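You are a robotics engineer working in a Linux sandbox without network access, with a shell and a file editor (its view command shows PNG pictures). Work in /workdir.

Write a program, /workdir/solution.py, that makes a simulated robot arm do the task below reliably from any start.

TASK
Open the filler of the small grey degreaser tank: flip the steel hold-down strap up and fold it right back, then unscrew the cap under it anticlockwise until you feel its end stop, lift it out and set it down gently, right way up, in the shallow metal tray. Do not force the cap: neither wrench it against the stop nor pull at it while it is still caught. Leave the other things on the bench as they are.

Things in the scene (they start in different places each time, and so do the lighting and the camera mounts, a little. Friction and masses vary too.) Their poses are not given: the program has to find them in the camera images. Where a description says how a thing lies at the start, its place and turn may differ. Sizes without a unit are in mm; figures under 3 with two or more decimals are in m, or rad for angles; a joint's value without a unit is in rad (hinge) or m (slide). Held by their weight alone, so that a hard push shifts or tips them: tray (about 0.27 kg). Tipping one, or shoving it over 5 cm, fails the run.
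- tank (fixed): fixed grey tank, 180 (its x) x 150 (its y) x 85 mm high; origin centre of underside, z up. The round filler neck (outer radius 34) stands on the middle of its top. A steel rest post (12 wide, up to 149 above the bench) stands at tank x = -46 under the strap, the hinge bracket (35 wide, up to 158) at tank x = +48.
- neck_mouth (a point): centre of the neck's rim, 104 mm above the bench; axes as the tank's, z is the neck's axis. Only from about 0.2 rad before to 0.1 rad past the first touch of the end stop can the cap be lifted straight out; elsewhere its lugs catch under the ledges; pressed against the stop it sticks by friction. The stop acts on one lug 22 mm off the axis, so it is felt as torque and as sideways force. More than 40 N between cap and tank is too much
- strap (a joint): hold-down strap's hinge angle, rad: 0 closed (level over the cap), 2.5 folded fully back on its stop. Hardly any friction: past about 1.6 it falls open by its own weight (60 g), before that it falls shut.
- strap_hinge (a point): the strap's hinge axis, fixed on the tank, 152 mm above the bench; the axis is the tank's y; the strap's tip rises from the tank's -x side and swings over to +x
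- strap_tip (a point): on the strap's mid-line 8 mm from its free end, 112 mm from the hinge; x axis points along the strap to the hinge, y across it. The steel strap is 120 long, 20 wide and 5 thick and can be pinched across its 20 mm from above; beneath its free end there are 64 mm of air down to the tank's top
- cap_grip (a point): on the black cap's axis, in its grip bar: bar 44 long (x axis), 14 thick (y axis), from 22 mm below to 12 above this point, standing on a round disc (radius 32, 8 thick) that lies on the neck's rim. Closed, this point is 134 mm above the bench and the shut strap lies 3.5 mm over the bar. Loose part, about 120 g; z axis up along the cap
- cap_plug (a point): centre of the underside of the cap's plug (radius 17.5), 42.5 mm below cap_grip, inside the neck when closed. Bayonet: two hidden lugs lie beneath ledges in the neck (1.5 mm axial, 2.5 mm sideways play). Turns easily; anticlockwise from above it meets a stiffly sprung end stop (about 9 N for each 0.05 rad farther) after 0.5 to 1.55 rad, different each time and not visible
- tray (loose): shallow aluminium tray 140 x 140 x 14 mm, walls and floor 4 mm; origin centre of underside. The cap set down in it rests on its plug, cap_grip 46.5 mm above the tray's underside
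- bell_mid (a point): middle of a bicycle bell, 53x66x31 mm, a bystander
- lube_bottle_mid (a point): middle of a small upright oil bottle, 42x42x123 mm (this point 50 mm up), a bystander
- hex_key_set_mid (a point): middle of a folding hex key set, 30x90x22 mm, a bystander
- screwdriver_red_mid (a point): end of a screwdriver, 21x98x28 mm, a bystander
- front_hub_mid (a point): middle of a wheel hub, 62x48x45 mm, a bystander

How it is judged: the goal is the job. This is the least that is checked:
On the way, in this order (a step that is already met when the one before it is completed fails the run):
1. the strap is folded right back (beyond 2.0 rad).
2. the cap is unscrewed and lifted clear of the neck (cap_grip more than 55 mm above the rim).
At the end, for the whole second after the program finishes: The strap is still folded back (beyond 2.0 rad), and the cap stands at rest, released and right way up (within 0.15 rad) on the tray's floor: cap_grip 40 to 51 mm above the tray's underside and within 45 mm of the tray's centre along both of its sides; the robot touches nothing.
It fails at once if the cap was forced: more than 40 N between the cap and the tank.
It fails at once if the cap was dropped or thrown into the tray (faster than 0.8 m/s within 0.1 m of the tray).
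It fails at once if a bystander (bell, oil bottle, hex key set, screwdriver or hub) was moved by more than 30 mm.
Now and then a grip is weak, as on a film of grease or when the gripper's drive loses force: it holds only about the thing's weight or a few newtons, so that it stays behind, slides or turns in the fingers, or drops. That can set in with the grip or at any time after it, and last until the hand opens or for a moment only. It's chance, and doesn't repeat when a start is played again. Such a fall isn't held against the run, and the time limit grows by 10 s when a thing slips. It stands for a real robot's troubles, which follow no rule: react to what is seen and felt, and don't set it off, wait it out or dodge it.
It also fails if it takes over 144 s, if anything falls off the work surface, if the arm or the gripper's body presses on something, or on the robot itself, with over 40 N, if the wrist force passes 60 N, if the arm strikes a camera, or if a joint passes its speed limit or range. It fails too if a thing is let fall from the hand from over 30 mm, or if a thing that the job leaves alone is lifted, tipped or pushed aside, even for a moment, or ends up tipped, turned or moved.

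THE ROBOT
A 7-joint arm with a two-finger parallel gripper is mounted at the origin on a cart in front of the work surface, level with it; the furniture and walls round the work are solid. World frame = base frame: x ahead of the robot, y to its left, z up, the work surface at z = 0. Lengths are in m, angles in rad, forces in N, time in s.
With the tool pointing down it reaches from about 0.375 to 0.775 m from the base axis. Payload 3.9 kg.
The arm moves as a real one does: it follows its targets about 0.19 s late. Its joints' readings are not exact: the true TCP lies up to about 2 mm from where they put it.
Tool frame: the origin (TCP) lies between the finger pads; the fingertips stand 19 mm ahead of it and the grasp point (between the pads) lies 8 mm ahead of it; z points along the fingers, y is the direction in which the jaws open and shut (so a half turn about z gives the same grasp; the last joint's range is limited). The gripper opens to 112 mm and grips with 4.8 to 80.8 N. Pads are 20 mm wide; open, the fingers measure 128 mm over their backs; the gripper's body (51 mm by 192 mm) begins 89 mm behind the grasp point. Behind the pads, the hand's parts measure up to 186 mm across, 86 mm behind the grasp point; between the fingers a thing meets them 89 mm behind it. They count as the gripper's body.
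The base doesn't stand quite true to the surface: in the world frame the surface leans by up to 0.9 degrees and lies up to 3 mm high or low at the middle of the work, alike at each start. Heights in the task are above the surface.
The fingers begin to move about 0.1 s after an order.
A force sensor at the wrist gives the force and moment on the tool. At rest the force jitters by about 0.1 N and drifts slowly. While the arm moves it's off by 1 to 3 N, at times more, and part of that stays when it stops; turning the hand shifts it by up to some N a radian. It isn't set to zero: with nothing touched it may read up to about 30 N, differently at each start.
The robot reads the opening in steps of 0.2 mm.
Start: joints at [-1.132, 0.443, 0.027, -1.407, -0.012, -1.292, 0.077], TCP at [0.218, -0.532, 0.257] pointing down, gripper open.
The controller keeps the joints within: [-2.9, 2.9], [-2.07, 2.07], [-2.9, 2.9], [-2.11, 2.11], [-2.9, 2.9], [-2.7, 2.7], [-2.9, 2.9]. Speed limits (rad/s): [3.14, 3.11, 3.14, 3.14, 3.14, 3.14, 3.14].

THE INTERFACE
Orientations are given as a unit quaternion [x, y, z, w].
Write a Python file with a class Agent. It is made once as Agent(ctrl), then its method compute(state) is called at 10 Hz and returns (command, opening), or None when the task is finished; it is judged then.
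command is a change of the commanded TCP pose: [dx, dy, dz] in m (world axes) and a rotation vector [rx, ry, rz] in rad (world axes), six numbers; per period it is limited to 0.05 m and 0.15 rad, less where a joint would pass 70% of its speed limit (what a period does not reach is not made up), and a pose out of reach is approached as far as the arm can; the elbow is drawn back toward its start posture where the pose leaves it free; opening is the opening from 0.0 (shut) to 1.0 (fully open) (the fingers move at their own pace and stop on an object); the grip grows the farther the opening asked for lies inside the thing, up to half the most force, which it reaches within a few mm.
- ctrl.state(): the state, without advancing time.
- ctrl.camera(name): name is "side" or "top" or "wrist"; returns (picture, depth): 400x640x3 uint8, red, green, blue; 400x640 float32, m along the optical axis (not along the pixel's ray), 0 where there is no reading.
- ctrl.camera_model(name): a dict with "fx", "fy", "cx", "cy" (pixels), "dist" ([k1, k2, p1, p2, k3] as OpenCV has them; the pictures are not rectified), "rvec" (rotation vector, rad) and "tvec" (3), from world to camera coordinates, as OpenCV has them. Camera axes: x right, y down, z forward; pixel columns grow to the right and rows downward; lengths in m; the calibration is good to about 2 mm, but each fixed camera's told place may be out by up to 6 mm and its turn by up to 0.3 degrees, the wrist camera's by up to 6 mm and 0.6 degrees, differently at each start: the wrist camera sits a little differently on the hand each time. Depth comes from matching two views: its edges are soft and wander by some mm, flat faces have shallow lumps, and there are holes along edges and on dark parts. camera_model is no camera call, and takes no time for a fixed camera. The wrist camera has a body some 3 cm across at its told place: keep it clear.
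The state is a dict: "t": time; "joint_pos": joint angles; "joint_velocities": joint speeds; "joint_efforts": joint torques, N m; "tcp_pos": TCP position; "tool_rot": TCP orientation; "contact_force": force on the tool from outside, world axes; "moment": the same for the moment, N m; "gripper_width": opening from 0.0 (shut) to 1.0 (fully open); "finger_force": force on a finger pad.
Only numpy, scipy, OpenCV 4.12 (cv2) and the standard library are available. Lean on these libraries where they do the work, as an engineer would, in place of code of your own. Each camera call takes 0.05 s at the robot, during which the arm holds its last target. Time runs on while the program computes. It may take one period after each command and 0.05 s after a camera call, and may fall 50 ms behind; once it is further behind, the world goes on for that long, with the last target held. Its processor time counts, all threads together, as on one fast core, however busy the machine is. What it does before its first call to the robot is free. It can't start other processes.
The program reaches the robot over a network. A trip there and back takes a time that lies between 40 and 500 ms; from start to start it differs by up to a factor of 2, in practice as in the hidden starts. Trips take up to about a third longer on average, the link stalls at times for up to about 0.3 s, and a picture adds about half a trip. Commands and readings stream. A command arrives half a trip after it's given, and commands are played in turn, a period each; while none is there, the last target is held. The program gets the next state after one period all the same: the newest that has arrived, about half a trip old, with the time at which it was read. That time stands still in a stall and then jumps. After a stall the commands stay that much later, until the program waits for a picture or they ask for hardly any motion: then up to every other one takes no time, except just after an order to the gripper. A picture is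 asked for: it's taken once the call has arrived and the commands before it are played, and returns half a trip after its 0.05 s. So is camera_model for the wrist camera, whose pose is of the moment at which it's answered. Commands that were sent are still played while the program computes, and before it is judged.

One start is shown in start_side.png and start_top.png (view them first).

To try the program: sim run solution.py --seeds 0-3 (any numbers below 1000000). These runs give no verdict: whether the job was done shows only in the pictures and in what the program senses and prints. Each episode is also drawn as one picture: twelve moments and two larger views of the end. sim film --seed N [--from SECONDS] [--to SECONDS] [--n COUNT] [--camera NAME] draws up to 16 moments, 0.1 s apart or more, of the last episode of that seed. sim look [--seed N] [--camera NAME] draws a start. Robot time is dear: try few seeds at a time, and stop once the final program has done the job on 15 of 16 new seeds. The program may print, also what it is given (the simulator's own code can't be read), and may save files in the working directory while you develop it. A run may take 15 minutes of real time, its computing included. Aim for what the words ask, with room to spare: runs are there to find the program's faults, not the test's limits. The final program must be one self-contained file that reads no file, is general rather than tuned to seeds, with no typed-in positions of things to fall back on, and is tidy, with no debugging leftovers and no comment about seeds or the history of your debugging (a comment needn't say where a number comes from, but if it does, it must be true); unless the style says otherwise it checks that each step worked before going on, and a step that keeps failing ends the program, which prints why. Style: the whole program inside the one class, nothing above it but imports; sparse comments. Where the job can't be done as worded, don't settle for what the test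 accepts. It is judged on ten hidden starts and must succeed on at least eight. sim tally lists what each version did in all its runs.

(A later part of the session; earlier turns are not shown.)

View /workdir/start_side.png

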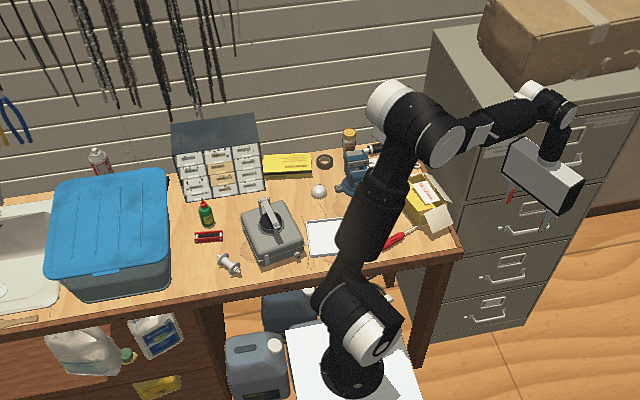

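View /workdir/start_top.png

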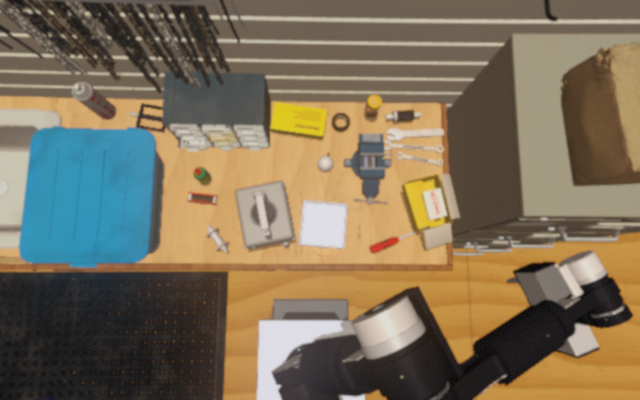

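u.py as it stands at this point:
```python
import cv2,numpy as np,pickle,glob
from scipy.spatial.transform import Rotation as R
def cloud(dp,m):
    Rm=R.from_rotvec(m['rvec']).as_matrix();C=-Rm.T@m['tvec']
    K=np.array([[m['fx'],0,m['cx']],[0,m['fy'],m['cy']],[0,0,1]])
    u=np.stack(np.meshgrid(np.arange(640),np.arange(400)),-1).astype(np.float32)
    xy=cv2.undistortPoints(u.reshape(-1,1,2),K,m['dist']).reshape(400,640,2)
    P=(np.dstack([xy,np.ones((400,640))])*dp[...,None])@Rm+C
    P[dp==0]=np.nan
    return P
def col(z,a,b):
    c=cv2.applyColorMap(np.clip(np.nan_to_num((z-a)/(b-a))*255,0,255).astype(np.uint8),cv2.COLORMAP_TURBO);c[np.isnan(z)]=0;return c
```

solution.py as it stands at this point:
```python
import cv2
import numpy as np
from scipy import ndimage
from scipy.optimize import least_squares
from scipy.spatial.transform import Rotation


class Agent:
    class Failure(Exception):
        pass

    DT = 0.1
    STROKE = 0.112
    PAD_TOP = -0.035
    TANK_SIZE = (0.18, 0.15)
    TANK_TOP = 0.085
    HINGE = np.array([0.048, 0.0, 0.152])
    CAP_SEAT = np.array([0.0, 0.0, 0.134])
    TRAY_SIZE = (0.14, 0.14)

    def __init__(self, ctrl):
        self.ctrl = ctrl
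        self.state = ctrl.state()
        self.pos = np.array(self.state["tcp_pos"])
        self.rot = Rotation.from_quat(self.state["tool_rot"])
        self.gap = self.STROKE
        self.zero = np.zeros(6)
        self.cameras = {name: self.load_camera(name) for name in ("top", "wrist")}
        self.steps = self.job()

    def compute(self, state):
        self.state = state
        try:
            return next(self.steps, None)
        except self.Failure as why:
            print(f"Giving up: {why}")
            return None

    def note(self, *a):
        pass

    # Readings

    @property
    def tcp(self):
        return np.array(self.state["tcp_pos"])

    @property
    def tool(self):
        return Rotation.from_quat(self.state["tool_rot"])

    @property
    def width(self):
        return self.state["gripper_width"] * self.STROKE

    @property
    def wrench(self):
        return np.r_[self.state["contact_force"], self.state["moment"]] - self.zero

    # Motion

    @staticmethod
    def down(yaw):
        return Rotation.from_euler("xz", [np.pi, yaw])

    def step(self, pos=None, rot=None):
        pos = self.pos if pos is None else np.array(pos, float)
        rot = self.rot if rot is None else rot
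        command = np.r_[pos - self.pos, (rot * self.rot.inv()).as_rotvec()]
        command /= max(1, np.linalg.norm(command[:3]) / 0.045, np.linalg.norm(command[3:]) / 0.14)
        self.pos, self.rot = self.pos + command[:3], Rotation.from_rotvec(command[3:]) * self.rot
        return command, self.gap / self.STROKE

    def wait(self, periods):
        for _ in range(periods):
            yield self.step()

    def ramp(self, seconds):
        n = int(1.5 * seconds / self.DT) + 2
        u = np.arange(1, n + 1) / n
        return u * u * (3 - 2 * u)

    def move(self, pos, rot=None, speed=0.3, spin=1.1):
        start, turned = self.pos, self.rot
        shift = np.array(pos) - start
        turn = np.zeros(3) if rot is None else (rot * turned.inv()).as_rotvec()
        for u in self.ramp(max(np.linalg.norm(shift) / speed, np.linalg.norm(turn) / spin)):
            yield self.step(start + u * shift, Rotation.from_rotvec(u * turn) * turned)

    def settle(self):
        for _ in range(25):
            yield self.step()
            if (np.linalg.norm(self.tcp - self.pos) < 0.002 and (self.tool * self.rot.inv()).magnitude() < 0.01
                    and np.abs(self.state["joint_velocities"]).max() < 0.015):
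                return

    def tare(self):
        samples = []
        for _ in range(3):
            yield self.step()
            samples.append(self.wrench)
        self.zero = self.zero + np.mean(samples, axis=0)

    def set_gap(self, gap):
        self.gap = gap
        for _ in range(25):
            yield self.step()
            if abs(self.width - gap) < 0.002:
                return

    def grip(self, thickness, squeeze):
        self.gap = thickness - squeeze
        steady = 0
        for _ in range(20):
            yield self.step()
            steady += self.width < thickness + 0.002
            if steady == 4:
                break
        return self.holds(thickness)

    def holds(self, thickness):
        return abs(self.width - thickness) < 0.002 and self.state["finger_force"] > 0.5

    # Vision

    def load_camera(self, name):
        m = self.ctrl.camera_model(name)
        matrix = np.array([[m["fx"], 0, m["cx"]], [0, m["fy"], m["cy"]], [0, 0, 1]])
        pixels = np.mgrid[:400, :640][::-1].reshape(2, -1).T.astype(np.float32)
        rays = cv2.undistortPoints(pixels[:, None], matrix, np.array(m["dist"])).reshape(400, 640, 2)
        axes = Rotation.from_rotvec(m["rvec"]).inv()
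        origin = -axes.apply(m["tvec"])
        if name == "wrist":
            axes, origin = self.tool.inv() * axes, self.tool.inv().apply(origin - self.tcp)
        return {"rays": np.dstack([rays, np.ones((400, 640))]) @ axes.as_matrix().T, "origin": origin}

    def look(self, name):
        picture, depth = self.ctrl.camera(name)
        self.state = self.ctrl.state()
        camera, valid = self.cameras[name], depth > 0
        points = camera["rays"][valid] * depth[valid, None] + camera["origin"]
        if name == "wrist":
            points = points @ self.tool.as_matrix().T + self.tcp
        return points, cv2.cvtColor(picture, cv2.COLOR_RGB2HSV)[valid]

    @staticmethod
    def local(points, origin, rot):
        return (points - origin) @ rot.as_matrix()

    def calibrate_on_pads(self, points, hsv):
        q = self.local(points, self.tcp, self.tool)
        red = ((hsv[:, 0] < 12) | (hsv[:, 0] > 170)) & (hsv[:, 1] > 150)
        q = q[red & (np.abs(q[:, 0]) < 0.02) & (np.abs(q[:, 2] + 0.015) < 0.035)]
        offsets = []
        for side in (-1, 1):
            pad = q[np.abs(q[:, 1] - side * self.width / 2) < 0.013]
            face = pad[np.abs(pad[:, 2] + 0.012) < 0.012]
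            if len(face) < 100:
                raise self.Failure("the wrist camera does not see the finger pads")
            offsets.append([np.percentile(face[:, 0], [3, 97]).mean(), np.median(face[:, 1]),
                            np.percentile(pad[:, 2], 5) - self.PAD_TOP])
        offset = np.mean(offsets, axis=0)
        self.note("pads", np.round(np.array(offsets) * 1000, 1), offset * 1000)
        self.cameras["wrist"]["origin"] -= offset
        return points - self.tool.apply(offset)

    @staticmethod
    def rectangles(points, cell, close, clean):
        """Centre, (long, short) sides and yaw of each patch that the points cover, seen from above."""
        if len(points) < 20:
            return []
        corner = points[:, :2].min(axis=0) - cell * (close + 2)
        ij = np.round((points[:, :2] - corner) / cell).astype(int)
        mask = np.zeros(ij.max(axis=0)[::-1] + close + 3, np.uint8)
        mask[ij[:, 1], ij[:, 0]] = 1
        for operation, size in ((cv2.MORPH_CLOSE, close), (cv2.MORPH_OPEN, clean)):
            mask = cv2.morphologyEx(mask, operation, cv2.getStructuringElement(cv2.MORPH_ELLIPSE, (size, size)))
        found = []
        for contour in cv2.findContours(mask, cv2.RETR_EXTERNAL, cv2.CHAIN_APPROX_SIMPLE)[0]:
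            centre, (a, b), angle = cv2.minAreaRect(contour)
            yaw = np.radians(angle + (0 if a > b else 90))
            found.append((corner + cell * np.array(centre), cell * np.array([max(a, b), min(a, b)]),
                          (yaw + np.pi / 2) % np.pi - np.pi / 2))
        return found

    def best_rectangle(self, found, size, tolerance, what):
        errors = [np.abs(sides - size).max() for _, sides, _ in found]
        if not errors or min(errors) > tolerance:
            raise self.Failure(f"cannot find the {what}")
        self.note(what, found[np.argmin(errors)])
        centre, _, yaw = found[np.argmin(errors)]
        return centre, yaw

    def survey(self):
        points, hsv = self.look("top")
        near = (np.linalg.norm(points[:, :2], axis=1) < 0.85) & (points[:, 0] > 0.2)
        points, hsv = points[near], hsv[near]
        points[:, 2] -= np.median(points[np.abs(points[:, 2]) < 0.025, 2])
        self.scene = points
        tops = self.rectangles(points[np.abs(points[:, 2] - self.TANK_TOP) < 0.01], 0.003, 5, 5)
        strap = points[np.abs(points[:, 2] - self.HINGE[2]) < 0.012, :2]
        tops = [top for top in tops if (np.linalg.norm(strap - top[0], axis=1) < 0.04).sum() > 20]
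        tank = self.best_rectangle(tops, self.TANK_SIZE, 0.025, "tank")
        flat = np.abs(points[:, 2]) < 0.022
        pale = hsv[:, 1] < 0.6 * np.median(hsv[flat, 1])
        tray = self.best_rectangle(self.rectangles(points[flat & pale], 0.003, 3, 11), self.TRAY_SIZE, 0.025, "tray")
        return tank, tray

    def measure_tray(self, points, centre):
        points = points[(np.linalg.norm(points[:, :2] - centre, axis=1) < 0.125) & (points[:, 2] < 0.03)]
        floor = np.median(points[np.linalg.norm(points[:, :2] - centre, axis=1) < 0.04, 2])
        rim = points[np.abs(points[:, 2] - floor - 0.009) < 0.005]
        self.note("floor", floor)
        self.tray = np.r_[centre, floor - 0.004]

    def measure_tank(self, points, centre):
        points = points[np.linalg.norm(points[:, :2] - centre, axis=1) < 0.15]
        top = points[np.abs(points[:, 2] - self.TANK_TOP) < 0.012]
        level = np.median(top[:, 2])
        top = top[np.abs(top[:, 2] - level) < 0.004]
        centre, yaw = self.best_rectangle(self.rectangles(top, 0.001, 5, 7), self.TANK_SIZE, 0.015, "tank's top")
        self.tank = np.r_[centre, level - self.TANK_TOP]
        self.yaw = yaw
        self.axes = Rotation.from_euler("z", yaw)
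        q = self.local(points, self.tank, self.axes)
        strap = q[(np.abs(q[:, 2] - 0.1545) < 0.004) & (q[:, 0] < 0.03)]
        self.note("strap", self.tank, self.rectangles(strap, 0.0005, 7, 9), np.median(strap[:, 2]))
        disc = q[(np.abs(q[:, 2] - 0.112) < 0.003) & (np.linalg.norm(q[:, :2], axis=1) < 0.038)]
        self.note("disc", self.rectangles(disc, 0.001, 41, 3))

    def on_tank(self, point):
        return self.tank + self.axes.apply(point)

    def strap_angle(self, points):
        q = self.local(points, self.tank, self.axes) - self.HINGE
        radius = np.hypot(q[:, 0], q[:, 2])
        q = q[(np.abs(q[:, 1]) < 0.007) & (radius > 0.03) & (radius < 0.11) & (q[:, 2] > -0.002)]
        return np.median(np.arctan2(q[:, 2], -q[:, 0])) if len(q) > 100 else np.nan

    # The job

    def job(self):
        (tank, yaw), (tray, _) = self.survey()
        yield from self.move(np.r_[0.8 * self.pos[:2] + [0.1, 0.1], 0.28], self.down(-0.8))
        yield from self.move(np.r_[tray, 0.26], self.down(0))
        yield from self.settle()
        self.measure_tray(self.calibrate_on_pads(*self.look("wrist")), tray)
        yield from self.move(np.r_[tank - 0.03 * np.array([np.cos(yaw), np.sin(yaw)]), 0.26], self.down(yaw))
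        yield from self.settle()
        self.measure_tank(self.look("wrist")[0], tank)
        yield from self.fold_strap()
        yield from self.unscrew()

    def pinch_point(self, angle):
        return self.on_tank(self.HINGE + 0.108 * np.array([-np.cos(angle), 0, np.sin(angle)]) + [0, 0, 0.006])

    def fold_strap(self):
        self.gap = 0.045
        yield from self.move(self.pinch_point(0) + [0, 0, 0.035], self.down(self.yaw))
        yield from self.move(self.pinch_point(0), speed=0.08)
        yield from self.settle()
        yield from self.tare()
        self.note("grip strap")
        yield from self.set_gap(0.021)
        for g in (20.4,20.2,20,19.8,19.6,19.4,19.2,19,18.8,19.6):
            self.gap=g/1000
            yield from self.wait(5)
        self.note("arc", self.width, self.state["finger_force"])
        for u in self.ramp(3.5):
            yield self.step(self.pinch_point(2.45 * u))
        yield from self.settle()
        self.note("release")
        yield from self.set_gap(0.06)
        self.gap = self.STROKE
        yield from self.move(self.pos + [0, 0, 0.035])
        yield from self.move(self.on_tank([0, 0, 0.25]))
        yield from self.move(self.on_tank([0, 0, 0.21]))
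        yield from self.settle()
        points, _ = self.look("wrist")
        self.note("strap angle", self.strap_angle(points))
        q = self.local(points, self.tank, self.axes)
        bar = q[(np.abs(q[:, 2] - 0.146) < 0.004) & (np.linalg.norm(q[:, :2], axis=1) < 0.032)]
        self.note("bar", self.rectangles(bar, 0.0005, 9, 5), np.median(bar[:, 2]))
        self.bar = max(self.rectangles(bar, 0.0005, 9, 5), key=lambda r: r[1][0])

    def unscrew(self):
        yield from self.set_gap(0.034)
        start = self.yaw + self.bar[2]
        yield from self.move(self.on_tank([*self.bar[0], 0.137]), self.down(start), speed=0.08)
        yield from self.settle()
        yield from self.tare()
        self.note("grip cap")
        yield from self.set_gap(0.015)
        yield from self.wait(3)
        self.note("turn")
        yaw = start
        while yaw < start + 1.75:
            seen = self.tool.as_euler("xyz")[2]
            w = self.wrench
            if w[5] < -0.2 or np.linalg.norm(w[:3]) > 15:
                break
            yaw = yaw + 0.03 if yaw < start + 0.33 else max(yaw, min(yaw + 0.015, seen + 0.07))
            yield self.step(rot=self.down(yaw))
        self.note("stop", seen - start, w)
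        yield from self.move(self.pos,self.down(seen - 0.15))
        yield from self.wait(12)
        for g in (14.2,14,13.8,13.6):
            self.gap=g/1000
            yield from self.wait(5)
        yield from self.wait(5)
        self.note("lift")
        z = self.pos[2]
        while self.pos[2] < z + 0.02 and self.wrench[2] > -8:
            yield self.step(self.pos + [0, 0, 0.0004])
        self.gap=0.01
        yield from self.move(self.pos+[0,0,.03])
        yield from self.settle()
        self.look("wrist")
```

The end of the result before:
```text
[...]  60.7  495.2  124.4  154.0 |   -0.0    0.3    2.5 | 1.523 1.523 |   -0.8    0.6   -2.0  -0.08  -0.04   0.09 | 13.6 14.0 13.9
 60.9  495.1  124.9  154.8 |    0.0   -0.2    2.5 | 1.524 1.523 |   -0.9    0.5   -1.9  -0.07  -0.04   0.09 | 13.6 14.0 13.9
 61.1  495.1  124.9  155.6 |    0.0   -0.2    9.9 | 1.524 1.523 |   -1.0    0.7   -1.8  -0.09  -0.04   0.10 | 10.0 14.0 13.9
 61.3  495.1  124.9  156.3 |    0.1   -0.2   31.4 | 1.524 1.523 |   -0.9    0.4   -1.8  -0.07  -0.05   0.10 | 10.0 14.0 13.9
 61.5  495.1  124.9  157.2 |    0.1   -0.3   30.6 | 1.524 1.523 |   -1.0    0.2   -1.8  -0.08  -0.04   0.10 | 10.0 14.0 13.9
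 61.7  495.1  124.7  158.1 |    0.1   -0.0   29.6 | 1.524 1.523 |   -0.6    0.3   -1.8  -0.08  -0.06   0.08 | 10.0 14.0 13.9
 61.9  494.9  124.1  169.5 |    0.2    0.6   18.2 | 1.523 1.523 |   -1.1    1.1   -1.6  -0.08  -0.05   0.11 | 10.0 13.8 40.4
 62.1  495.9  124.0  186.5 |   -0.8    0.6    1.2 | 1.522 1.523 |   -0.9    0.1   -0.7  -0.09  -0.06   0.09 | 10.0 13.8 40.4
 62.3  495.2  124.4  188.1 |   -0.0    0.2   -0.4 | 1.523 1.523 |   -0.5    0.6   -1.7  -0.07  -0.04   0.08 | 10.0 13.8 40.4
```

```bash
cd /workdir; cat >> u.py <<'E'
def load(t):
    log,V,N,rays,ex=pickle.load(open('logs/%s.pkl'%t,'rb'));out=[]
    for n,(im,dp),st,o in V:
        P=rays[n]*dp[...,None]+o
        if n=='wrist':P=P@R.from_quat(st['tool_rot']).as_matrix().T+st['tcp_pos']
        P[dp==0]=np.nan;out.append((im,P,st))
    return log,out,ex
E
cat > v.py <<'E'
from u import *
log,V,ex=load('05049')
rows=[]
for im,P,st in V[-2:]:
    c=lambda x:cv2.resize(x[80:350,200:520],None,fx=2,fy=2,interpolation=0)
    q=(P-ex['tank'])@R.from_euler('z',ex['yaw']).as_matrix()
    v=im.max(2)
    A=np.full((540,640,3),255,np.uint8);k=(abs(q[...,1])<.04)&(abs(q[...,0])<.079)&(q[...,2]>.081)&(q[...,2]<.21)
    A[::40]=200;A[:,::40]=200
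    A[((.215-q[k][:,2])*4000).astype(int),((q[k][:,0]+.08)*4000).astype(int)]=im[k][:,::-1]
    rows.append(np.hstack([c(np.clip((im[...,::-1]/255.)**.6*255,0,255).astype('u1')),c(col(P[...,2],.08,.22)),A]))
    k=(np.hypot(q[...,0],q[...,1])<.03)&(q[...,2]>.107)
    print(np.percentile(v[k],[1,10,50,90,99]),np.percentile(v[abs(q[...,2]-.085)<.003],[1,10,50,90]))
cv2.imwrite('a.png',np.vstack(rows))
E
python3 v.py
```

View /workdir/a.png

```text
[ 14.  24.  43. 108. 109.] [ 64.  74. 132. 142.]
[ 16.  26.  93. 115. 148.] [ 62.  85.  92. 153.]
```

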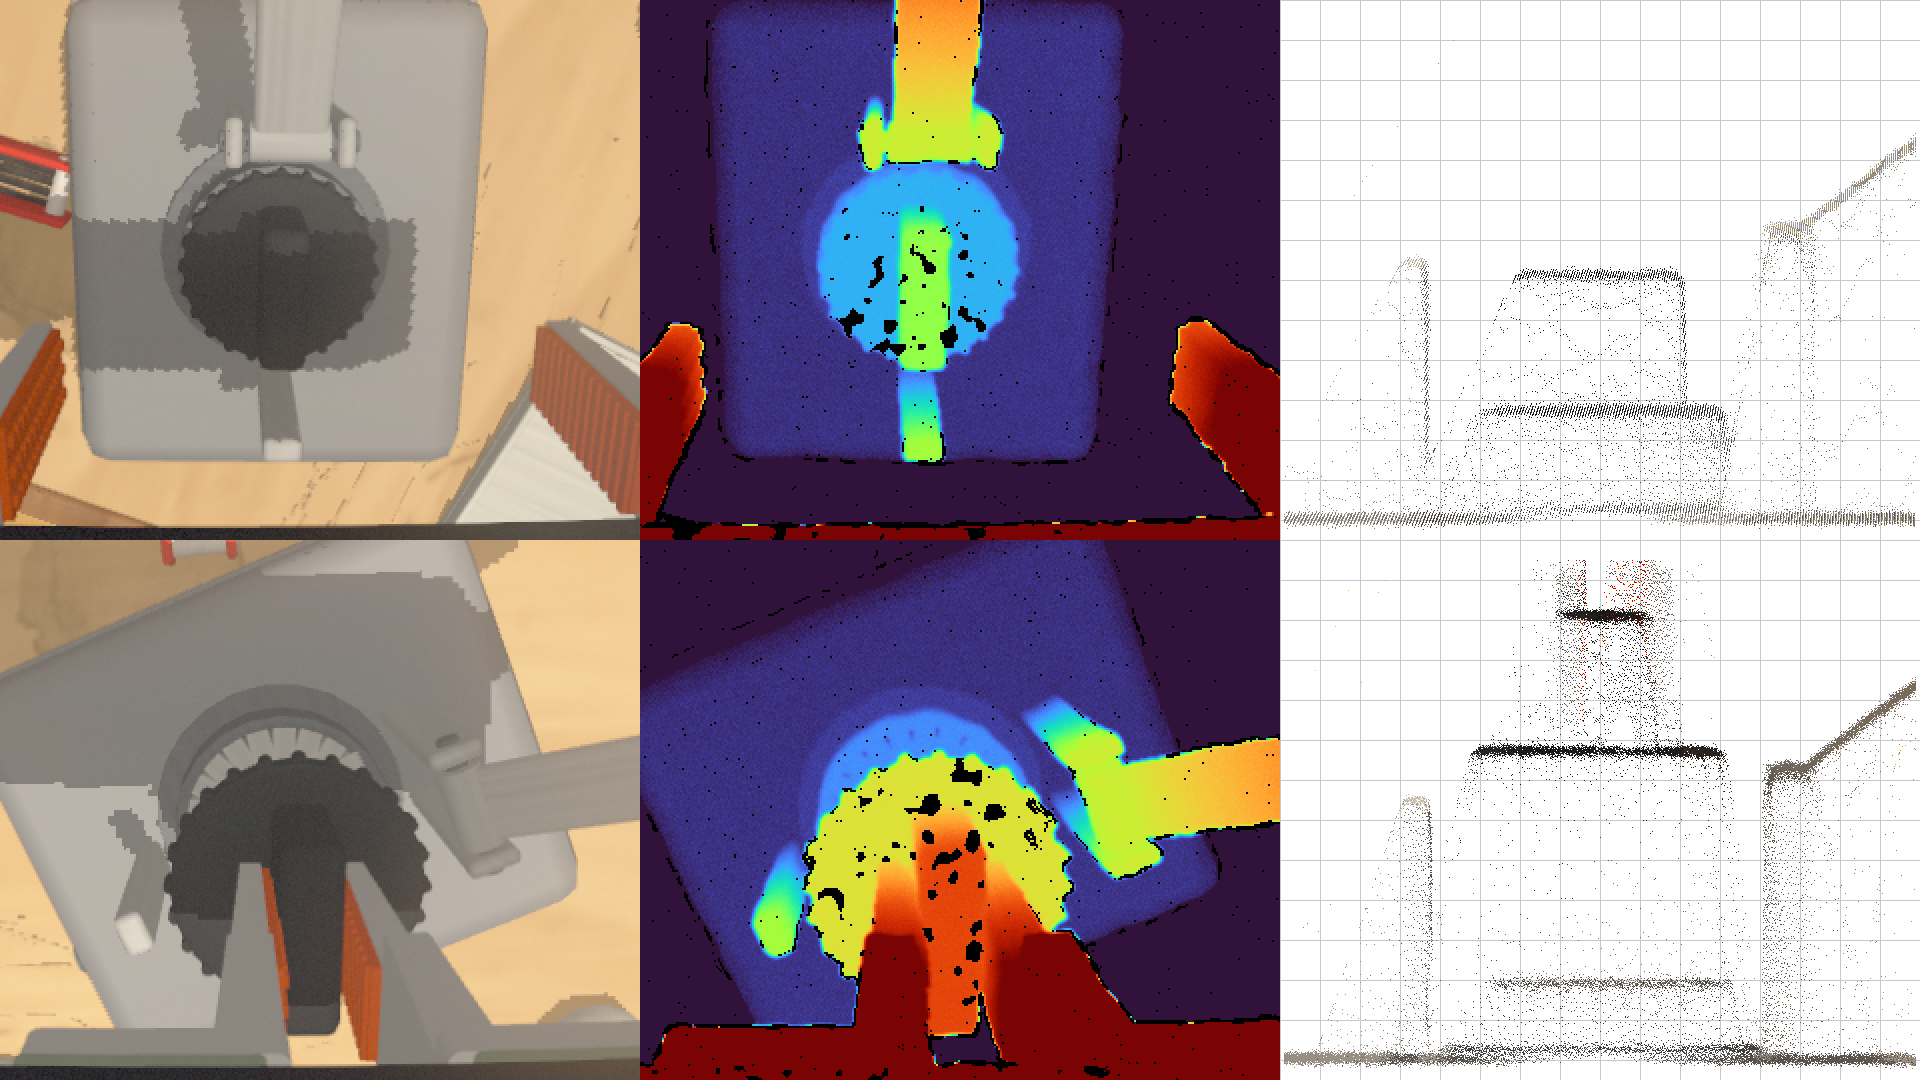

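```bash
cd /workdir; cat > solution.py <<'E'
import cv2
import numpy as np
from scipy.optimize import least_squares
from scipy.spatial.transform import Rotation


class Agent:
    """Folds the strap back, unscrews the cap and stands it in the tray.

    The job is a generator that yields one command per period. Lengths are in m.
    """

    class Failure(Exception):
        pass

    PERIOD = 0.1
    STROKE = 0.112
    PAD_WIDTH = 0.02
    PAD_TOP = -0.035
    GRIP_STIFFNESS = 31e3
    LIGHT_GRIP = 8.0
    NEAREST_REACH = 0.42

    TANK_SIZE = (0.18, 0.15)
    TANK_TOP = 0.085
    HINGE = np.array([0.048, 0.0, 0.152])
    STRAP_WIDTH = 0.02
    CAP_SEAT = np.array([0.0, 0.0, 0.134])
    BAR_THICKNESS = 0.014
    PLUG_DROP = 0.0425
    TRAY_SIZE = (0.14, 0.14)

    ABOVE_GRIP = 0.003
    LIFT = 0.04
    UP = np.array([0.0, 0.0, 1.0])

    def __init__(self, ctrl):
        self.ctrl = ctrl
        self.state = ctrl.state()
        self.pos, self.rot, self.gap = self.tcp, self.tool, self.STROKE
        self.zero = np.r_[self.state["contact_force"], self.state["moment"]]
        self.cameras = {name: self.load_camera(name) for name in ("top", "wrist")}
        self.steps = self.job()

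    def compute(self, state):
        self.state = state
        try:
            return next(self.steps, None)
        except self.Failure as why:
            print(f"Giving up: {why}")
            return None

    def note(self, *a): pass

    # The job

    def job(self):
        yield from self.find_things()
        view = yield from self.open_strap()
        cap = self.fit_cap(view, self.on_tank(self.CAP_SEAT), 0.05)
        if cap is None or not self.seated(cap):
            raise self.Failure("cannot see the cap in the neck")
        self.closed_yaw = self.bar_yaw(cap, self.tank_yaw)
        self.back_offs = [0.10, 0.04, 0.17]
        for _ in range(6):
            held = yield from (self.take_from_neck(cap) if self.seated(cap) else self.pick_up(cap))
            if held is not None and (yield from self.carry(held)):
                yield from self.set_down()
            cap = yield from self.let_go_and_find_cap()
            if self.in_tray(cap):
                print("Done: the strap is folded back and the cap stands in the tray.")
                return
            print("The cap is not in the tray yet; trying again.")
        raise self.Failure("the cap could not be brought to the tray")

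    def find_things(self):
        (tank, yaw), tray = self.survey()
        # Draw in before swinging over the bench: the arm starts beside tall furniture.
        bearing = np.arctan2(self.pos[1], self.pos[0]) + 0.35
        yield from self.move(np.r_[0.45 * self.heading(bearing), 0.28], self.down(bearing))
        self.measure_tray(self.calibrate_on_pads(*(yield from self.view(np.r_[tray[0], 0.26], 0))), *tray)
        points, _ = yield from self.view(np.r_[tank - 0.03 * self.heading(yaw), 0.26], yaw)
        self.measure_tank(points, tank)
        strap = [self.on_tank(self.on_strap(2.5, r) + [0, y, 0])
                 for r in np.linspace(0, 0.12, 40) for y in (-0.01, 0, 0.01)]
        self.scene = np.vstack([self.scene + np.r_[self.tank[:2] - tank, 0], strap])

    def open_strap(self):
        for _ in range(4):
            yield from self.swing_strap()
            yield from self.set_gap(0.05)
            self.gap = self.STROKE
            view = yield from self.view(self.on_tank([0, 0, 0.21]), self.tank_yaw)
            self.note("strap angle", self.strap_angle(view[0]))
            if self.strap_angle(view[0]) > 2.2:
                return view
            print("The strap is not folded back; trying again.")
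        raise self.Failure("the strap would not stay folded back")

    def swing_strap(self):
        """The hand stays upright and the strap pivots between the pads."""
        def pinch(angle):
            return self.on_tank(self.on_strap(angle, 0.107) + 0.005 * self.UP)

        self.gap = 0.045
        yield from self.move(pinch(0) + 0.035 * self.UP, self.down(self.tank_yaw))
        if not (yield from self.descend(pinch(0))) or not (yield from self.grip(self.STRAP_WIDTH, 10.0)):
            return
        self.note("arc", self.width, self.state["finger_force"])
        for u in self.ramp(3.5):
            yield self.step(pinch(2.48 * u))
            if not self.holds(self.STRAP_WIDTH) or self.force > 30:
                self.note("strap lost")
                return
        yield from self.wait(9)
        self.note("release")

    def take_from_neck(self, cap):
        if not self.back_offs:
            raise self.Failure("the cap stays caught under its ledges")
        yaw = self.bar_yaw(cap, self.closed_yaw + 0.8)
        axis = (cap[0] + self.on_tank(self.CAP_SEAT)) / 2
        if not (yield from self.straddle(axis, yaw)):
            return None
        touch = yield from self.turn_to_stop(yaw)
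        yield from self.move(self.pos, self.down(touch - self.back_offs[0]), spin=0.5)
        yield from self.settle()
        return (yield from self.lift_cap())

    def turn_to_stop(self, yaw):
        """Turn with loose jaws, which pass on torque but hardly any pull. Returns the cap's yaw at first touch."""
        yield from self.set_gap(self.BAR_THICKNESS + 0.001)
        self.note("turn")
        record = [(yaw - 1, 0.0)]
        touch, pressed = yaw, 0
        while pressed < 2:
            seen, torque = self.yaw_of(self.tool), self.wrench[5]
            if seen > self.closed_yaw + 1.95:
                raise self.Failure("felt no end stop")
            # The sensor's zero shifts as the hand turns, so compare with a little earlier in the turn.
            load = np.median([m for a, m in record if a < seen - 0.15][-15:]) - torque
            record.append((seen, torque))
            backlash = (self.width - self.BAR_THICKNESS) / self.PAD_WIDTH
            if load < 0.035 and backlash < 0.075:
                touch = seen - backlash
            pressed = pressed + 1 if load > 0.13 or backlash > 0.14 or self.force > 15 else 0
            if yaw < self.closed_yaw + 0.37:
                yaw += 0.03
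            elif not pressed:
                # Never far ahead of the last reading, however late that is.
                yaw = max(yaw, min(yaw + 0.015, seen + 0.09))
            yield self.step(rot=self.down(yaw))
            if self.state["t"] > 140:
                raise self.Failure("the cap does not turn")
        self.note("stop", seen - self.closed_yaw, touch - self.closed_yaw, load, self.wrench)
        return touch

    def pick_up(self, cap):
        if self.tilt(cap[1]) > 0.9:
            raise self.Failure("the cap has fallen over and its bar cannot be reached")
        yaw = self.bar_yaw(cap, np.arctan2(cap[0][1], cap[0][0]) + 0.4)
        centre = cap[0] + 0.02 * np.sin(self.tilt(cap[1])) * self.UP
        if self.clearance(centre + self.ABOVE_GRIP * self.UP, self.down(yaw)) < 0.003:
            raise self.Failure("no room for the hand where the cap lies")
        if not (yield from self.straddle(centre, yaw)):
            return None
        return (yield from self.lift_cap())

    def straddle(self, centre, yaw):
        self.gap = 0.036
        yield from self.move(np.r_[centre[:2], max(self.pos[2], centre[2] + 0.07)], self.down(yaw))
        yield from self.settle()
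        return (yield from self.descend(centre + self.ABOVE_GRIP * self.UP))

    def lift_cap(self):
        """Lift in a grip so light that a caught cap slides rather than being forced. Returns its pose in the hand."""
        yield from self.tare()
        if not (yield from self.grip(self.BAR_THICKNESS, self.LIGHT_GRIP)):
            return None
        self.note("lift", self.width, self.state["finger_force"])
        start = self.pos
        while self.pos[2] < start[2] + self.LIFT:
            if self.wrench[2] < -7:
                self.note("caught")
                print("The cap is still caught.")
                self.gap = self.BAR_THICKNESS + 0.003
                self.back_offs = self.back_offs[1:]
                yield from self.move(start)
                return None
            yield self.step(self.pos + (0.0007 if self.pos[2] < start[2] + 0.012 else 0.0025) * self.UP)
        yield from self.settle()
        held = self.cap_in_hand()
        if held is None:
            return None
        slide = held[0][2] - self.ABOVE_GRIP
        if self.state["finger_force"] < 0.4 * self.LIGHT_GRIP or (slide > 0.005 and self.tilt(self.tool * held[1]) < 0.1):
            print("The cap is slipping; putting it back for a fresh grip.")
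            yield from self.move(start + max(slide, 0) * self.UP, speed=0.04, limit=12)
            yield from self.settle()
            return None
        return held

    def carry(self, held):
        """Leave the neck sideways, between the two posts, and stop just over the tray."""
        self.note("carry")
        self.gap = self.BAR_THICKNESS - 0.003
        reach = np.linalg.norm(self.tray[:2])
        self.spot = self.tray * np.r_[[1 + np.clip(self.NEAREST_REACH - reach, 0, 0.02) / reach] * 2, 1]
        hover = self.spot + (self.PLUG_DROP + held[0][2] + 0.034) * self.UP
        here = self.local(self.pos, self.tank, self.tank_axes)
        over_tank = (np.abs(here[:2]) < np.array(self.TANK_SIZE) / 2 + 0.04).all()
        height = self.on_tank(self.CAP_SEAT)[2] + self.LIFT + held[0][2]
        path = [(np.r_[self.pos[:2], height], None)] if self.pos[2] < height - 0.005 else []
        if over_tank and abs(here[1]) < 0.06:
            here[1] = 0.07 * np.sign(self.local(self.tray, self.tank, self.tank_axes)[1])
            path.append((np.r_[self.on_tank(here)[:2], height], None))
        path += [(np.r_[hover[:2], height], self.roomy_turn(hover - 0.034 * self.UP)), (hover, None)]
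        for pos, rot in path:
            if not (yield from self.move(pos, rot, speed=0.15, limit=20, holding=True)):
                self.note("lost in carry")
                return False
        yield from self.settle()
        return True

    def set_down(self):
        held = self.cap_in_hand()
        if held is None:
            return
        self.gap = self.squeeze(self.BAR_THICKNESS, self.LIGHT_GRIP)
        axis = self.rot.apply(held[1].apply(self.UP))
        rot = self.rot
        if axis[2] < np.cos(0.06):
            upright = Rotation.align_vectors(self.UP, axis)[0]
            rot = upright ** min(1, 0.5 / upright.magnitude()) * rot
        rest = self.spot + self.PLUG_DROP * self.UP - rot.apply(held[0])
        yield from self.tare()
        self.note("set down", rest)
        if not (yield from self.move(rest + 0.005 * self.UP, rot, speed=0.04, spin=0.4, limit=6)):
            return
        yield from self.settle()
        while self.wrench[2] < 3.5 and self.pos[2] > rest[2] - 0.005:
            yield self.step(self.pos - 0.0004 * self.UP)
        self.note("touch", self.tcp - rest, self.wrench)

    def let_go_and_find_cap(self):
        last = self.tcp
        yield from self.set_gap(0.036)
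        yield from self.move(np.r_[self.pos[:2], max(self.pos[2] + 0.03, 0.21)], speed=0.2)
        self.gap = self.STROKE
        between = (self.tank + self.tray) / 2
        for place, height, radius in ((last, self.pos[2], 0.12), (between, 0.3, 0.35), (self.tank, 0.3, 0.3),
                                      (self.tray, 0.3, 0.3)):
            yaw = self.yaw_of(self.rot) if place is last else 0
            cap = self.fit_cap((yield from self.view(np.r_[place[:2], height], yaw)), place, radius)
            if cap is not None and np.linalg.norm(cap[0][:2] - place[:2]) > 0.04:
                view = yield from self.view(np.r_[cap[0][:2], 0.25], self.bar_yaw(cap, 0.4))
                cap = self.fit_cap(view, cap[0], 0.06)
            if cap is not None:
                return cap
        raise self.Failure("cannot find the cap")

    # Geometry

    @staticmethod
    def heading(yaw):
        return np.array([np.cos(yaw), np.sin(yaw)])

    @staticmethod
    def down(yaw):
        return Rotation.from_euler("xz", [np.pi, yaw])

    @staticmethod
    def yaw_of(rot):
        x, y, _ = rot.apply([1, 0, 0])
        return np.arctan2(y, x)

    @staticmethod
    def local(points, origin, rot):
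        return (points - origin) @ rot.as_matrix()

    @staticmethod
    def box_distance(excess):
        """Signed distance to a box or cylinder, from how far the points lie beyond each of its bounds."""
        return np.linalg.norm(np.maximum(excess, 0), axis=1) + np.minimum(excess.max(axis=1), 0)

    def tilt(self, rot):
        return np.arccos(np.clip(rot.apply(self.UP)[2], -1, 1))

    def on_tank(self, point):
        return self.tank + self.tank_axes.apply(point)

    def on_strap(self, angle, radius):
        return self.HINGE + radius * np.array([-np.cos(angle), 0, np.sin(angle)])

    def bar_yaw(self, cap, near):
        return near + (self.yaw_of(cap[1]) - near + np.pi / 2) % np.pi - np.pi / 2

    def seated(self, cap):
        offset = cap[0] - self.on_tank(self.CAP_SEAT)
        return np.linalg.norm(offset[:2]) < 0.007 and abs(offset[2]) < 0.003 and self.tilt(cap[1]) < 0.1

    def in_tray(self, cap):
        offset = self.local(cap[0], self.tray, self.tray_axes)
        self.note("in tray", offset, self.tilt(cap[1]))
        return np.abs(offset[:2]).max() < 0.038 and abs(offset[2] - self.PLUG_DROP) < 0.004 and self.tilt(cap[1]) < 0.1

    def clearance(self, pos, rot):
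        """Distance from the gripper's body to the scene."""
        q = self.local(self.scene, pos, rot) - [0, 0, -0.158]
        return np.partition(self.box_distance(np.abs(q) - [0.026, 0.096, 0.08]), 4)[4]

    def roomy_turn(self, pos):
        now = self.yaw_of(self.rot)
        yaws = sorted(np.r_[now, np.arange(-0.6, 2.1, 0.15)], key=lambda yaw: abs(yaw - now))
        room = [min(self.clearance(pos, self.down(yaw)), 0.035) for yaw in yaws]
        self.note("room", room[0], max(room), yaws[np.argmax(room)] - now)
        if max(room) < 0.005:
            raise self.Failure("no room for the hand over the tray")
        return self.down(yaws[np.argmax(room)])

    # Readings

    @property
    def tcp(self):
        return np.array(self.state["tcp_pos"])

    @property
    def tool(self):
        return Rotation.from_quat(self.state["tool_rot"])

    @property
    def width(self):
        return self.state["gripper_width"] * self.STROKE

    @property
    def wrench(self):
        return np.r_[self.state["contact_force"], self.state["moment"]] - self.zero

    @property
    def force(self):
        return np.linalg.norm(self.wrench[:3])

    def holds(self, thickness):
        return abs(self.width - thickness) < 0.002 and self.state["finger_force"] > 0.05

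    # Motion

    def step(self, pos=None, rot=None):
        pos = self.pos if pos is None else pos
        rot = self.rot if rot is None else rot
        command = np.r_[pos - self.pos, (rot * self.rot.inv()).as_rotvec()]
        command /= max(1, np.linalg.norm(command[:3]) / 0.045, np.linalg.norm(command[3:]) / 0.14)
        self.pos, self.rot = self.pos + command[:3], Rotation.from_rotvec(command[3:]) * self.rot
        return command, self.gap / self.STROKE

    def wait(self, periods):
        for _ in range(periods):
            yield self.step()

    def ramp(self, seconds):
        count = int(1.5 * seconds / self.PERIOD) + 2
        u = np.arange(1, count + 1) / count
        return u * u * (3 - 2 * u)

    def move(self, pos, rot=None, speed=0.3, spin=1.1, limit=np.inf, holding=False):
        """Straight move. Returns False if it met more force than the limit or lost the cap it was holding."""
        start, turned = self.pos, self.rot
        shift = pos - start
        turn = np.zeros(3) if rot is None else (rot * turned.inv()).as_rotvec()
        for u in self.ramp(max(np.linalg.norm(shift) / speed, np.linalg.norm(turn) / spin)):
            if self.force > limit:
                self.note("bump", self.wrench)
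                yield self.step(self.tcp)
                return False
            if holding and not self.holds(self.BAR_THICKNESS):
                return False
            yield self.step(start + u * shift, Rotation.from_rotvec(u * turn) * turned)
        return True

    def descend(self, pos):
        if not (yield from self.move(pos, speed=0.07, limit=12)):
            return False
        yield from self.settle()
        if self.force > 12:
            return False
        yield from self.tare()
        return True

    def settle(self):
        for _ in range(20):
            yield self.step()
            arrived = np.linalg.norm(self.tcp - self.pos) < 0.003 and (self.tool * self.rot.inv()).magnitude() < 0.01
            if arrived and np.abs(self.state["joint_velocities"]).max() < 0.015:
                return
        self.note("unsettled", self.tcp - self.pos)

    def tare(self):
        samples = []
        for _ in range(3):
            yield self.step()
            samples.append(self.wrench)
        self.zero = self.zero + np.mean(samples, axis=0)

    def set_gap(self, gap):
        self.gap = gap
        for _ in range(20):
            yield self.step()
            if abs(self.width - gap) < 0.0015:
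                return

    def squeeze(self, thickness, force):
        return thickness - force / self.GRIP_STIFFNESS

    def grip(self, thickness, force):
        yield from self.set_gap(self.squeeze(thickness, force))
        yield from self.wait(8)
        return self.holds(thickness) and self.state["finger_force"] > 0.4 * force

    # Vision

    def load_camera(self, name):
        """Pixel rays and their origin: in the world, or in the tool frame for the wrist camera."""
        m = self.ctrl.camera_model(name)
        matrix = np.array([[m["fx"], 0, m["cx"]], [0, m["fy"], m["cy"]], [0, 0, 1]])
        pixels = np.mgrid[:400, :640][::-1].reshape(2, -1).T.astype(np.float32)
        rays = cv2.undistortPoints(pixels[:, None], matrix, np.array(m["dist"])).reshape(400, 640, 2)
        axes = Rotation.from_rotvec(m["rvec"]).inv()
        origin = -axes.apply(m["tvec"])
        if name == "wrist":
            axes, origin = self.tool.inv() * axes, self.local(origin, self.tcp, self.tool)
        return {"rays": np.dstack([rays, np.ones((400, 640))]) @ axes.as_matrix().T, "origin": origin}

    def look(self, name):
        """World points and their HSV colours."""
        picture, depth = self.ctrl.camera(name)
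        self.state = self.ctrl.state()
        camera, valid = self.cameras[name], depth > 0
        points = camera["rays"][valid] * depth[valid, None] + camera["origin"]
        if name == "wrist":
            points = points @ self.tool.as_matrix().T + self.tcp
        return points, cv2.cvtColor(picture, cv2.COLOR_RGB2HSV)[valid]

    def view(self, pos, yaw):
        yield from self.move(pos, self.down(yaw))
        yield from self.settle()
        return self.look("wrist")

    def calibrate_on_pads(self, points, hsv):
        """Take the wrist camera's mounting error out, using where it sees the open red pads."""
        q = self.local(points, self.tcp, self.tool)
        red = ((hsv[:, 0] < 12) | (hsv[:, 0] > 170)) & (hsv[:, 1] > 150)
        q = q[red & (np.abs(q[:, 0]) < 0.02) & (np.abs(q[:, 2] + 0.015) < 0.035)]
        offsets = []
        for side in (-1, 1):
            pad = q[np.abs(q[:, 1] - side * self.width / 2) < 0.013]
            face = pad[np.abs(pad[:, 2] + 0.012) < 0.012]
            if len(face) < 100:
                raise self.Failure("the wrist camera does not see the finger pads")
            offsets.append([np.percentile(face[:, 0], [3, 97]).mean(), np.median(face[:, 1]),
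                            np.percentile(pad[:, 2], 5) - self.PAD_TOP])
        offset = np.mean(offsets, axis=0)
        self.note("pads", offset * 1000)
        self.cameras["wrist"]["origin"] -= offset
        return points - self.tool.apply(offset)

    @staticmethod
    def patches(points, cell, close, clean):
        """Centre, (long, short) sides and yaw of each patch that the points cover, seen from above."""
        if len(points) < 20:
            return []
        corner = points[:, :2].min(axis=0) - cell * (close + 2)
        ij = np.round((points[:, :2] - corner) / cell).astype(int)
        mask = np.zeros(ij.max(axis=0)[::-1] + close + 3, np.uint8)
        mask[ij[:, 1], ij[:, 0]] = 1
        for operation, size in ((cv2.MORPH_CLOSE, close), (cv2.MORPH_OPEN, clean)):
            mask = cv2.morphologyEx(mask, operation, cv2.getStructuringElement(cv2.MORPH_ELLIPSE, (size, size)))
        found = []
        for contour in cv2.findContours(mask, cv2.RETR_EXTERNAL, cv2.CHAIN_APPROX_SIMPLE)[0]:
            centre, (a, b), angle = cv2.minAreaRect(contour)
            yaw = np.radians(angle + (0 if a > b else 90))
            found.append((corner + cell * np.array(centre), cell * np.array([max(a, b), min(a, b)]),
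                          (yaw + np.pi / 2) % np.pi - np.pi / 2))
        return found

    def best_patch(self, found, size, what):
        errors = [np.abs(sides - size).max() for _, sides, _ in found]
        if not errors or min(errors) > 0.025:
            raise self.Failure(f"cannot find the {what}")
        self.note(what, *found[np.argmin(errors)])
        centre, _, yaw = found[np.argmin(errors)]
        return centre, yaw

    def survey(self):
        points, hsv = self.look("top")
        near = (np.linalg.norm(points[:, :2], axis=1) < 0.85) & (points[:, 0] > 0.2)
        points, hsv = points[near], hsv[near]
        points[:, 2] -= np.median(points[np.abs(points[:, 2]) < 0.025, 2])
        self.scene = points[(points[:, 2] > 0.02) & (points[:, 2] < 0.28)]
        strap = points[np.abs(points[:, 2] - self.HINGE[2]) < 0.012, :2]
        tops = self.patches(points[np.abs(points[:, 2] - self.TANK_TOP) < 0.01], 0.003, 5, 5)
        tops = [top for top in tops if (np.linalg.norm(strap - top[0], axis=1) < 0.04).sum() > 20]
        flat = np.abs(points[:, 2]) < 0.022
        saturation = np.median(hsv[flat, 1])
        pale = [patch for share in (0.4, 0.55, 0.7)
                for patch in self.patches(points[flat & (hsv[:, 1] < share * saturation)], 0.003, 3, 11)]
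        return self.best_patch(tops, self.TANK_SIZE, "tank"), self.best_patch(pale, self.TRAY_SIZE, "tray")

    def measure_tray(self, points, centre, yaw):
        distance = np.linalg.norm(points[:, :2] - centre, axis=1)
        floor = np.median(points[(distance < 0.04) & (points[:, 2] < 0.03), 2])
        rim = points[(distance < 0.115) & (np.abs(points[:, 2] - floor - 0.009) < 0.004)]

        def off_rim(p):
            q = self.local(rim, np.r_[p[:2], 0], Rotation.from_euler("z", p[2]))
            return np.abs(q[:, :2]).max(axis=1) - 0.068

        if len(rim) > 200:
            fit = least_squares(off_rim, np.r_[centre, yaw], loss="cauchy", f_scale=0.004)
        if len(rim) <= 200 or (np.abs(fit.fun) < 0.004).sum() < 200:
            raise self.Failure("cannot see the tray's rim")
        self.tray, self.tray_axes = np.r_[fit.x[:2], floor], Rotation.from_euler("z", fit.x[2])
        self.note("tray rim", self.tray, len(rim), (np.abs(fit.fun) < 0.004).sum())

    def measure_tank(self, points, centre):
        points = points[np.linalg.norm(points[:, :2] - centre, axis=1) < 0.15]
        level = np.median(points[np.abs(points[:, 2] - self.TANK_TOP) < 0.012, 2])
        tops = self.patches(points[np.abs(points[:, 2] - level) < 0.004], 0.001, 5, 7)
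        centre, yaw = self.best_patch(tops, self.TANK_SIZE, "tank's top")
        origin, axes = np.r_[centre, level - self.TANK_TOP], Rotation.from_euler("z", yaw)
        q = self.local(points, origin, axes)
        strap = q[(np.abs(q[:, 2] - self.HINGE[2] - 0.0025) < 0.003) & (np.abs(q[:, 1]) < 0.016)]
        if len(strap) < 500 or np.percentile(strap[:, 0], 2) > -0.062:
            raise self.Failure("cannot see the strap shut with its free end towards the robot")
        strap = strap[(strap[:, 0] > -0.066) & (strap[:, 0] < 0.032)]
        slope, shift = np.polyfit(strap[:, 0], strap[:, 1], 1)
        self.note("strap line", slope, shift, level)
        self.tank, self.tank_yaw = origin + axes.apply([0, shift, 0]), yaw + slope
        self.tank_axes = Rotation.from_euler("z", self.tank_yaw)

    def strap_angle(self, points):
        q = self.local(points, self.tank, self.tank_axes) - self.HINGE
        radius = np.hypot(q[:, 0], q[:, 2])
        q = q[(np.abs(q[:, 1]) < 0.007) & (radius > 0.03) & (radius < 0.11) & (q[:, 2] > -0.002)]
        return np.median(np.arctan2(q[:, 2], -q[:, 0])) if len(q) > 100 else np.nan

    def cap_distance(self, q):
        radius = np.hypot(q[:, 0], q[:, 1])
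        bar = np.abs(q + [0, 0, 0.005]) - [0.022, 0.007, 0.017]
        disc = np.c_[radius - 0.032, np.abs(q[:, 2] + 0.026) - 0.004]
        plug = np.c_[radius - 0.0175, np.abs(q[:, 2] + 0.035) - 0.0075]
        return np.min([self.box_distance(part) for part in (bar, disc, plug)], axis=0)

    def fit_cap(self, view, near, radius):
        """Position of cap_grip and the cap's rotation, from the black points round a place; None if it isn't there."""
        points, hsv = view
        points = points[(hsv[:, 2] < 62) & (points[:, 2] > self.tray[2] + 0.011)
                        & (np.linalg.norm(points[:, :2] - near[:2], axis=1) < radius)]
        q = self.local(points, self.tank, self.tank_axes)
        tank = self.box_distance(np.abs(q) - [0.09, 0.075, self.TANK_TOP]) < 0.005
        tank |= (np.hypot(q[:, 0], q[:, 1]) < 0.037) & (q[:, 2] < 0.106)
        q = self.local(points, self.tcp, self.tool)
        fingers = (np.abs(q[:, 0]) < 0.014) & (np.abs(q[:, 1]) > self.width / 2 - 0.002) & (q[:, 2] < 0.022)
        points = points[~tank & ~fingers & (q[:, 2] > -0.02)]
        best, best_share = None, 0.6
        for centre, sides, yaw in self.patches(points, 0.002, 7, 3):
            blob = points[np.linalg.norm(points[:, :2] - centre, axis=1) < 0.045]
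            if not 0.04 < sides[0] < 0.12 or sides[1] < 0.025 or len(blob) < 300:
                continue
            blob = blob[::len(blob) // 300]
            top = np.percentile(blob[:, 2], 97)
            ridge = blob[blob[:, 2] > top - 0.012]
            along = np.linalg.svd(ridge[:, :2] - ridge[:, :2].mean(axis=0))[2][0]
            yaw = np.arctan2(along[1], along[0])
            for lean in ((0, 0), (0.6, 0), (-0.6, 0), (0, 0.6), (0, -0.6)):
                rot = Rotation.from_euler("xyz", [*lean, yaw])
                start = np.r_[ridge.mean(axis=0) - rot.apply(0.012 * self.UP), rot.as_rotvec()]
                fit = least_squares(lambda p: self.cap_distance(self.local(blob, p[:3], Rotation.from_rotvec(p[3:]))),
                                    start, loss="cauchy", f_scale=0.001, x_scale=[1, 1, 1, 30, 30, 30], max_nfev=40)
                pose = fit.x[:3], Rotation.from_rotvec(fit.x[3:])
                on_cap = np.abs(fit.fun) < 0.002
                heights = self.local(blob[on_cap], *pose)[:, 2]
                if on_cap.mean() > best_share and (heights > 0.008).sum() > 15 and (heights < -0.02).sum() > 40:
                    best, best_share = pose, on_cap.mean()
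                if best_share > 0.85:
                    break
        if best is not None:
            self.note("cap", self.local(best[0], self.tank, self.tank_axes), self.yaw_of(best[1]) - self.tank_yaw, self.tilt(best[1]), best_share)
        return best

    def cap_in_hand(self):
        """The cap's pose in the tool frame, or None if it isn't held."""
        cap = self.fit_cap(self.look("wrist"), self.tcp, 0.06)
        if cap is None or not self.holds(self.BAR_THICKNESS):
            return None
        self.note("held", self.local(cap[0], self.tcp, self.tool) * 1000, self.state["finger_force"])
        return self.local(cap[0], self.tcp, self.tool), self.tool.inv() * cap[1]
E
cat > off.py <<'E'
import sys,time
from u import *
import solution
def mk(t):
    log,V,ex=load(t);a=object.__new__(solution.Agent)
    a.note=lambda *x:print('   ',*[np.round(v,4) if not isinstance(v,str) else v for v in x])
    return a,log,V,ex
def vw(a,v):
    im,P,st=v;k=~np.isnan(P[...,0]);a.state=st;return P[k].astype(float),cv2.cvtColor(im,cv2.COLOR_RGB2HSV)[k]
if __name__=='__main__':
  for t in sys.argv[1:]:
    a,log,V,ex=mk(t)
    a.look=lambda n:vw(a,V[0]);(tk,y),tr=a.survey()
    a.measure_tray(vw(a,V[1])[0],*tr);a.measure_tank(vw(a,V[2])[0],tk)
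    for v in V[3:]:
        t0=time.time();c=a.fit_cap(vw(a,v),a.tcp,.3);print(time.time()-t0, c and a.local(c[0],a.tcp,a.tool))
E
python3 off.py 83262 05049
```

```text
    tank [0.4791 0.1888] [0.1742 0.1456] -0.3948
    tray [ 0.4838 -0.0723] [0.1409 0.1383] -1.3521
    tray rim [ 0.4764 -0.073   0.0072] 2343 2224
    tank's top [0.4785 0.1905] [0.1735 0.1444] -0.3971
    strap line 0.0077 -0.0008 0.086
    cap [-0.0018 -0.0008  0.134 ] 3.2143 0.0117 0.9544
0.07116937637329102 [-0.0016514   0.00087787  0.07629708]
    cap [-0.0018 -0.0005  0.1359] 3.1933 0.0092 0.9614
0.06536197662353516 [-0.00067067 -0.00037157  0.00327864]
    tank [0.4881 0.1323] [0.176  0.1467] 0.3311
    tray [ 0.415  -0.0852] [0.1418 0.139 ] 1.4877
    tray rim [ 0.4152 -0.0886  0.0054] 2241 2212
    tank's top [0.4956 0.1245] [0.1735 0.1447] 0.3564
    strap line -0.0022 0.0005 0.0857
    cap [-1.000e-03  1.000e-04  1.344e-01] -3.1605 0.0041 0.9682
0.05666375160217285 [-0.00084201 -0.000973    0.07611475]
    cap [-6.000e-04 -1.000e-04  1.843e-01] -2.0233 0.0081 0.9503
0.06601715087890625 [ 0.00022612 -0.00038515  0.00326257]
```

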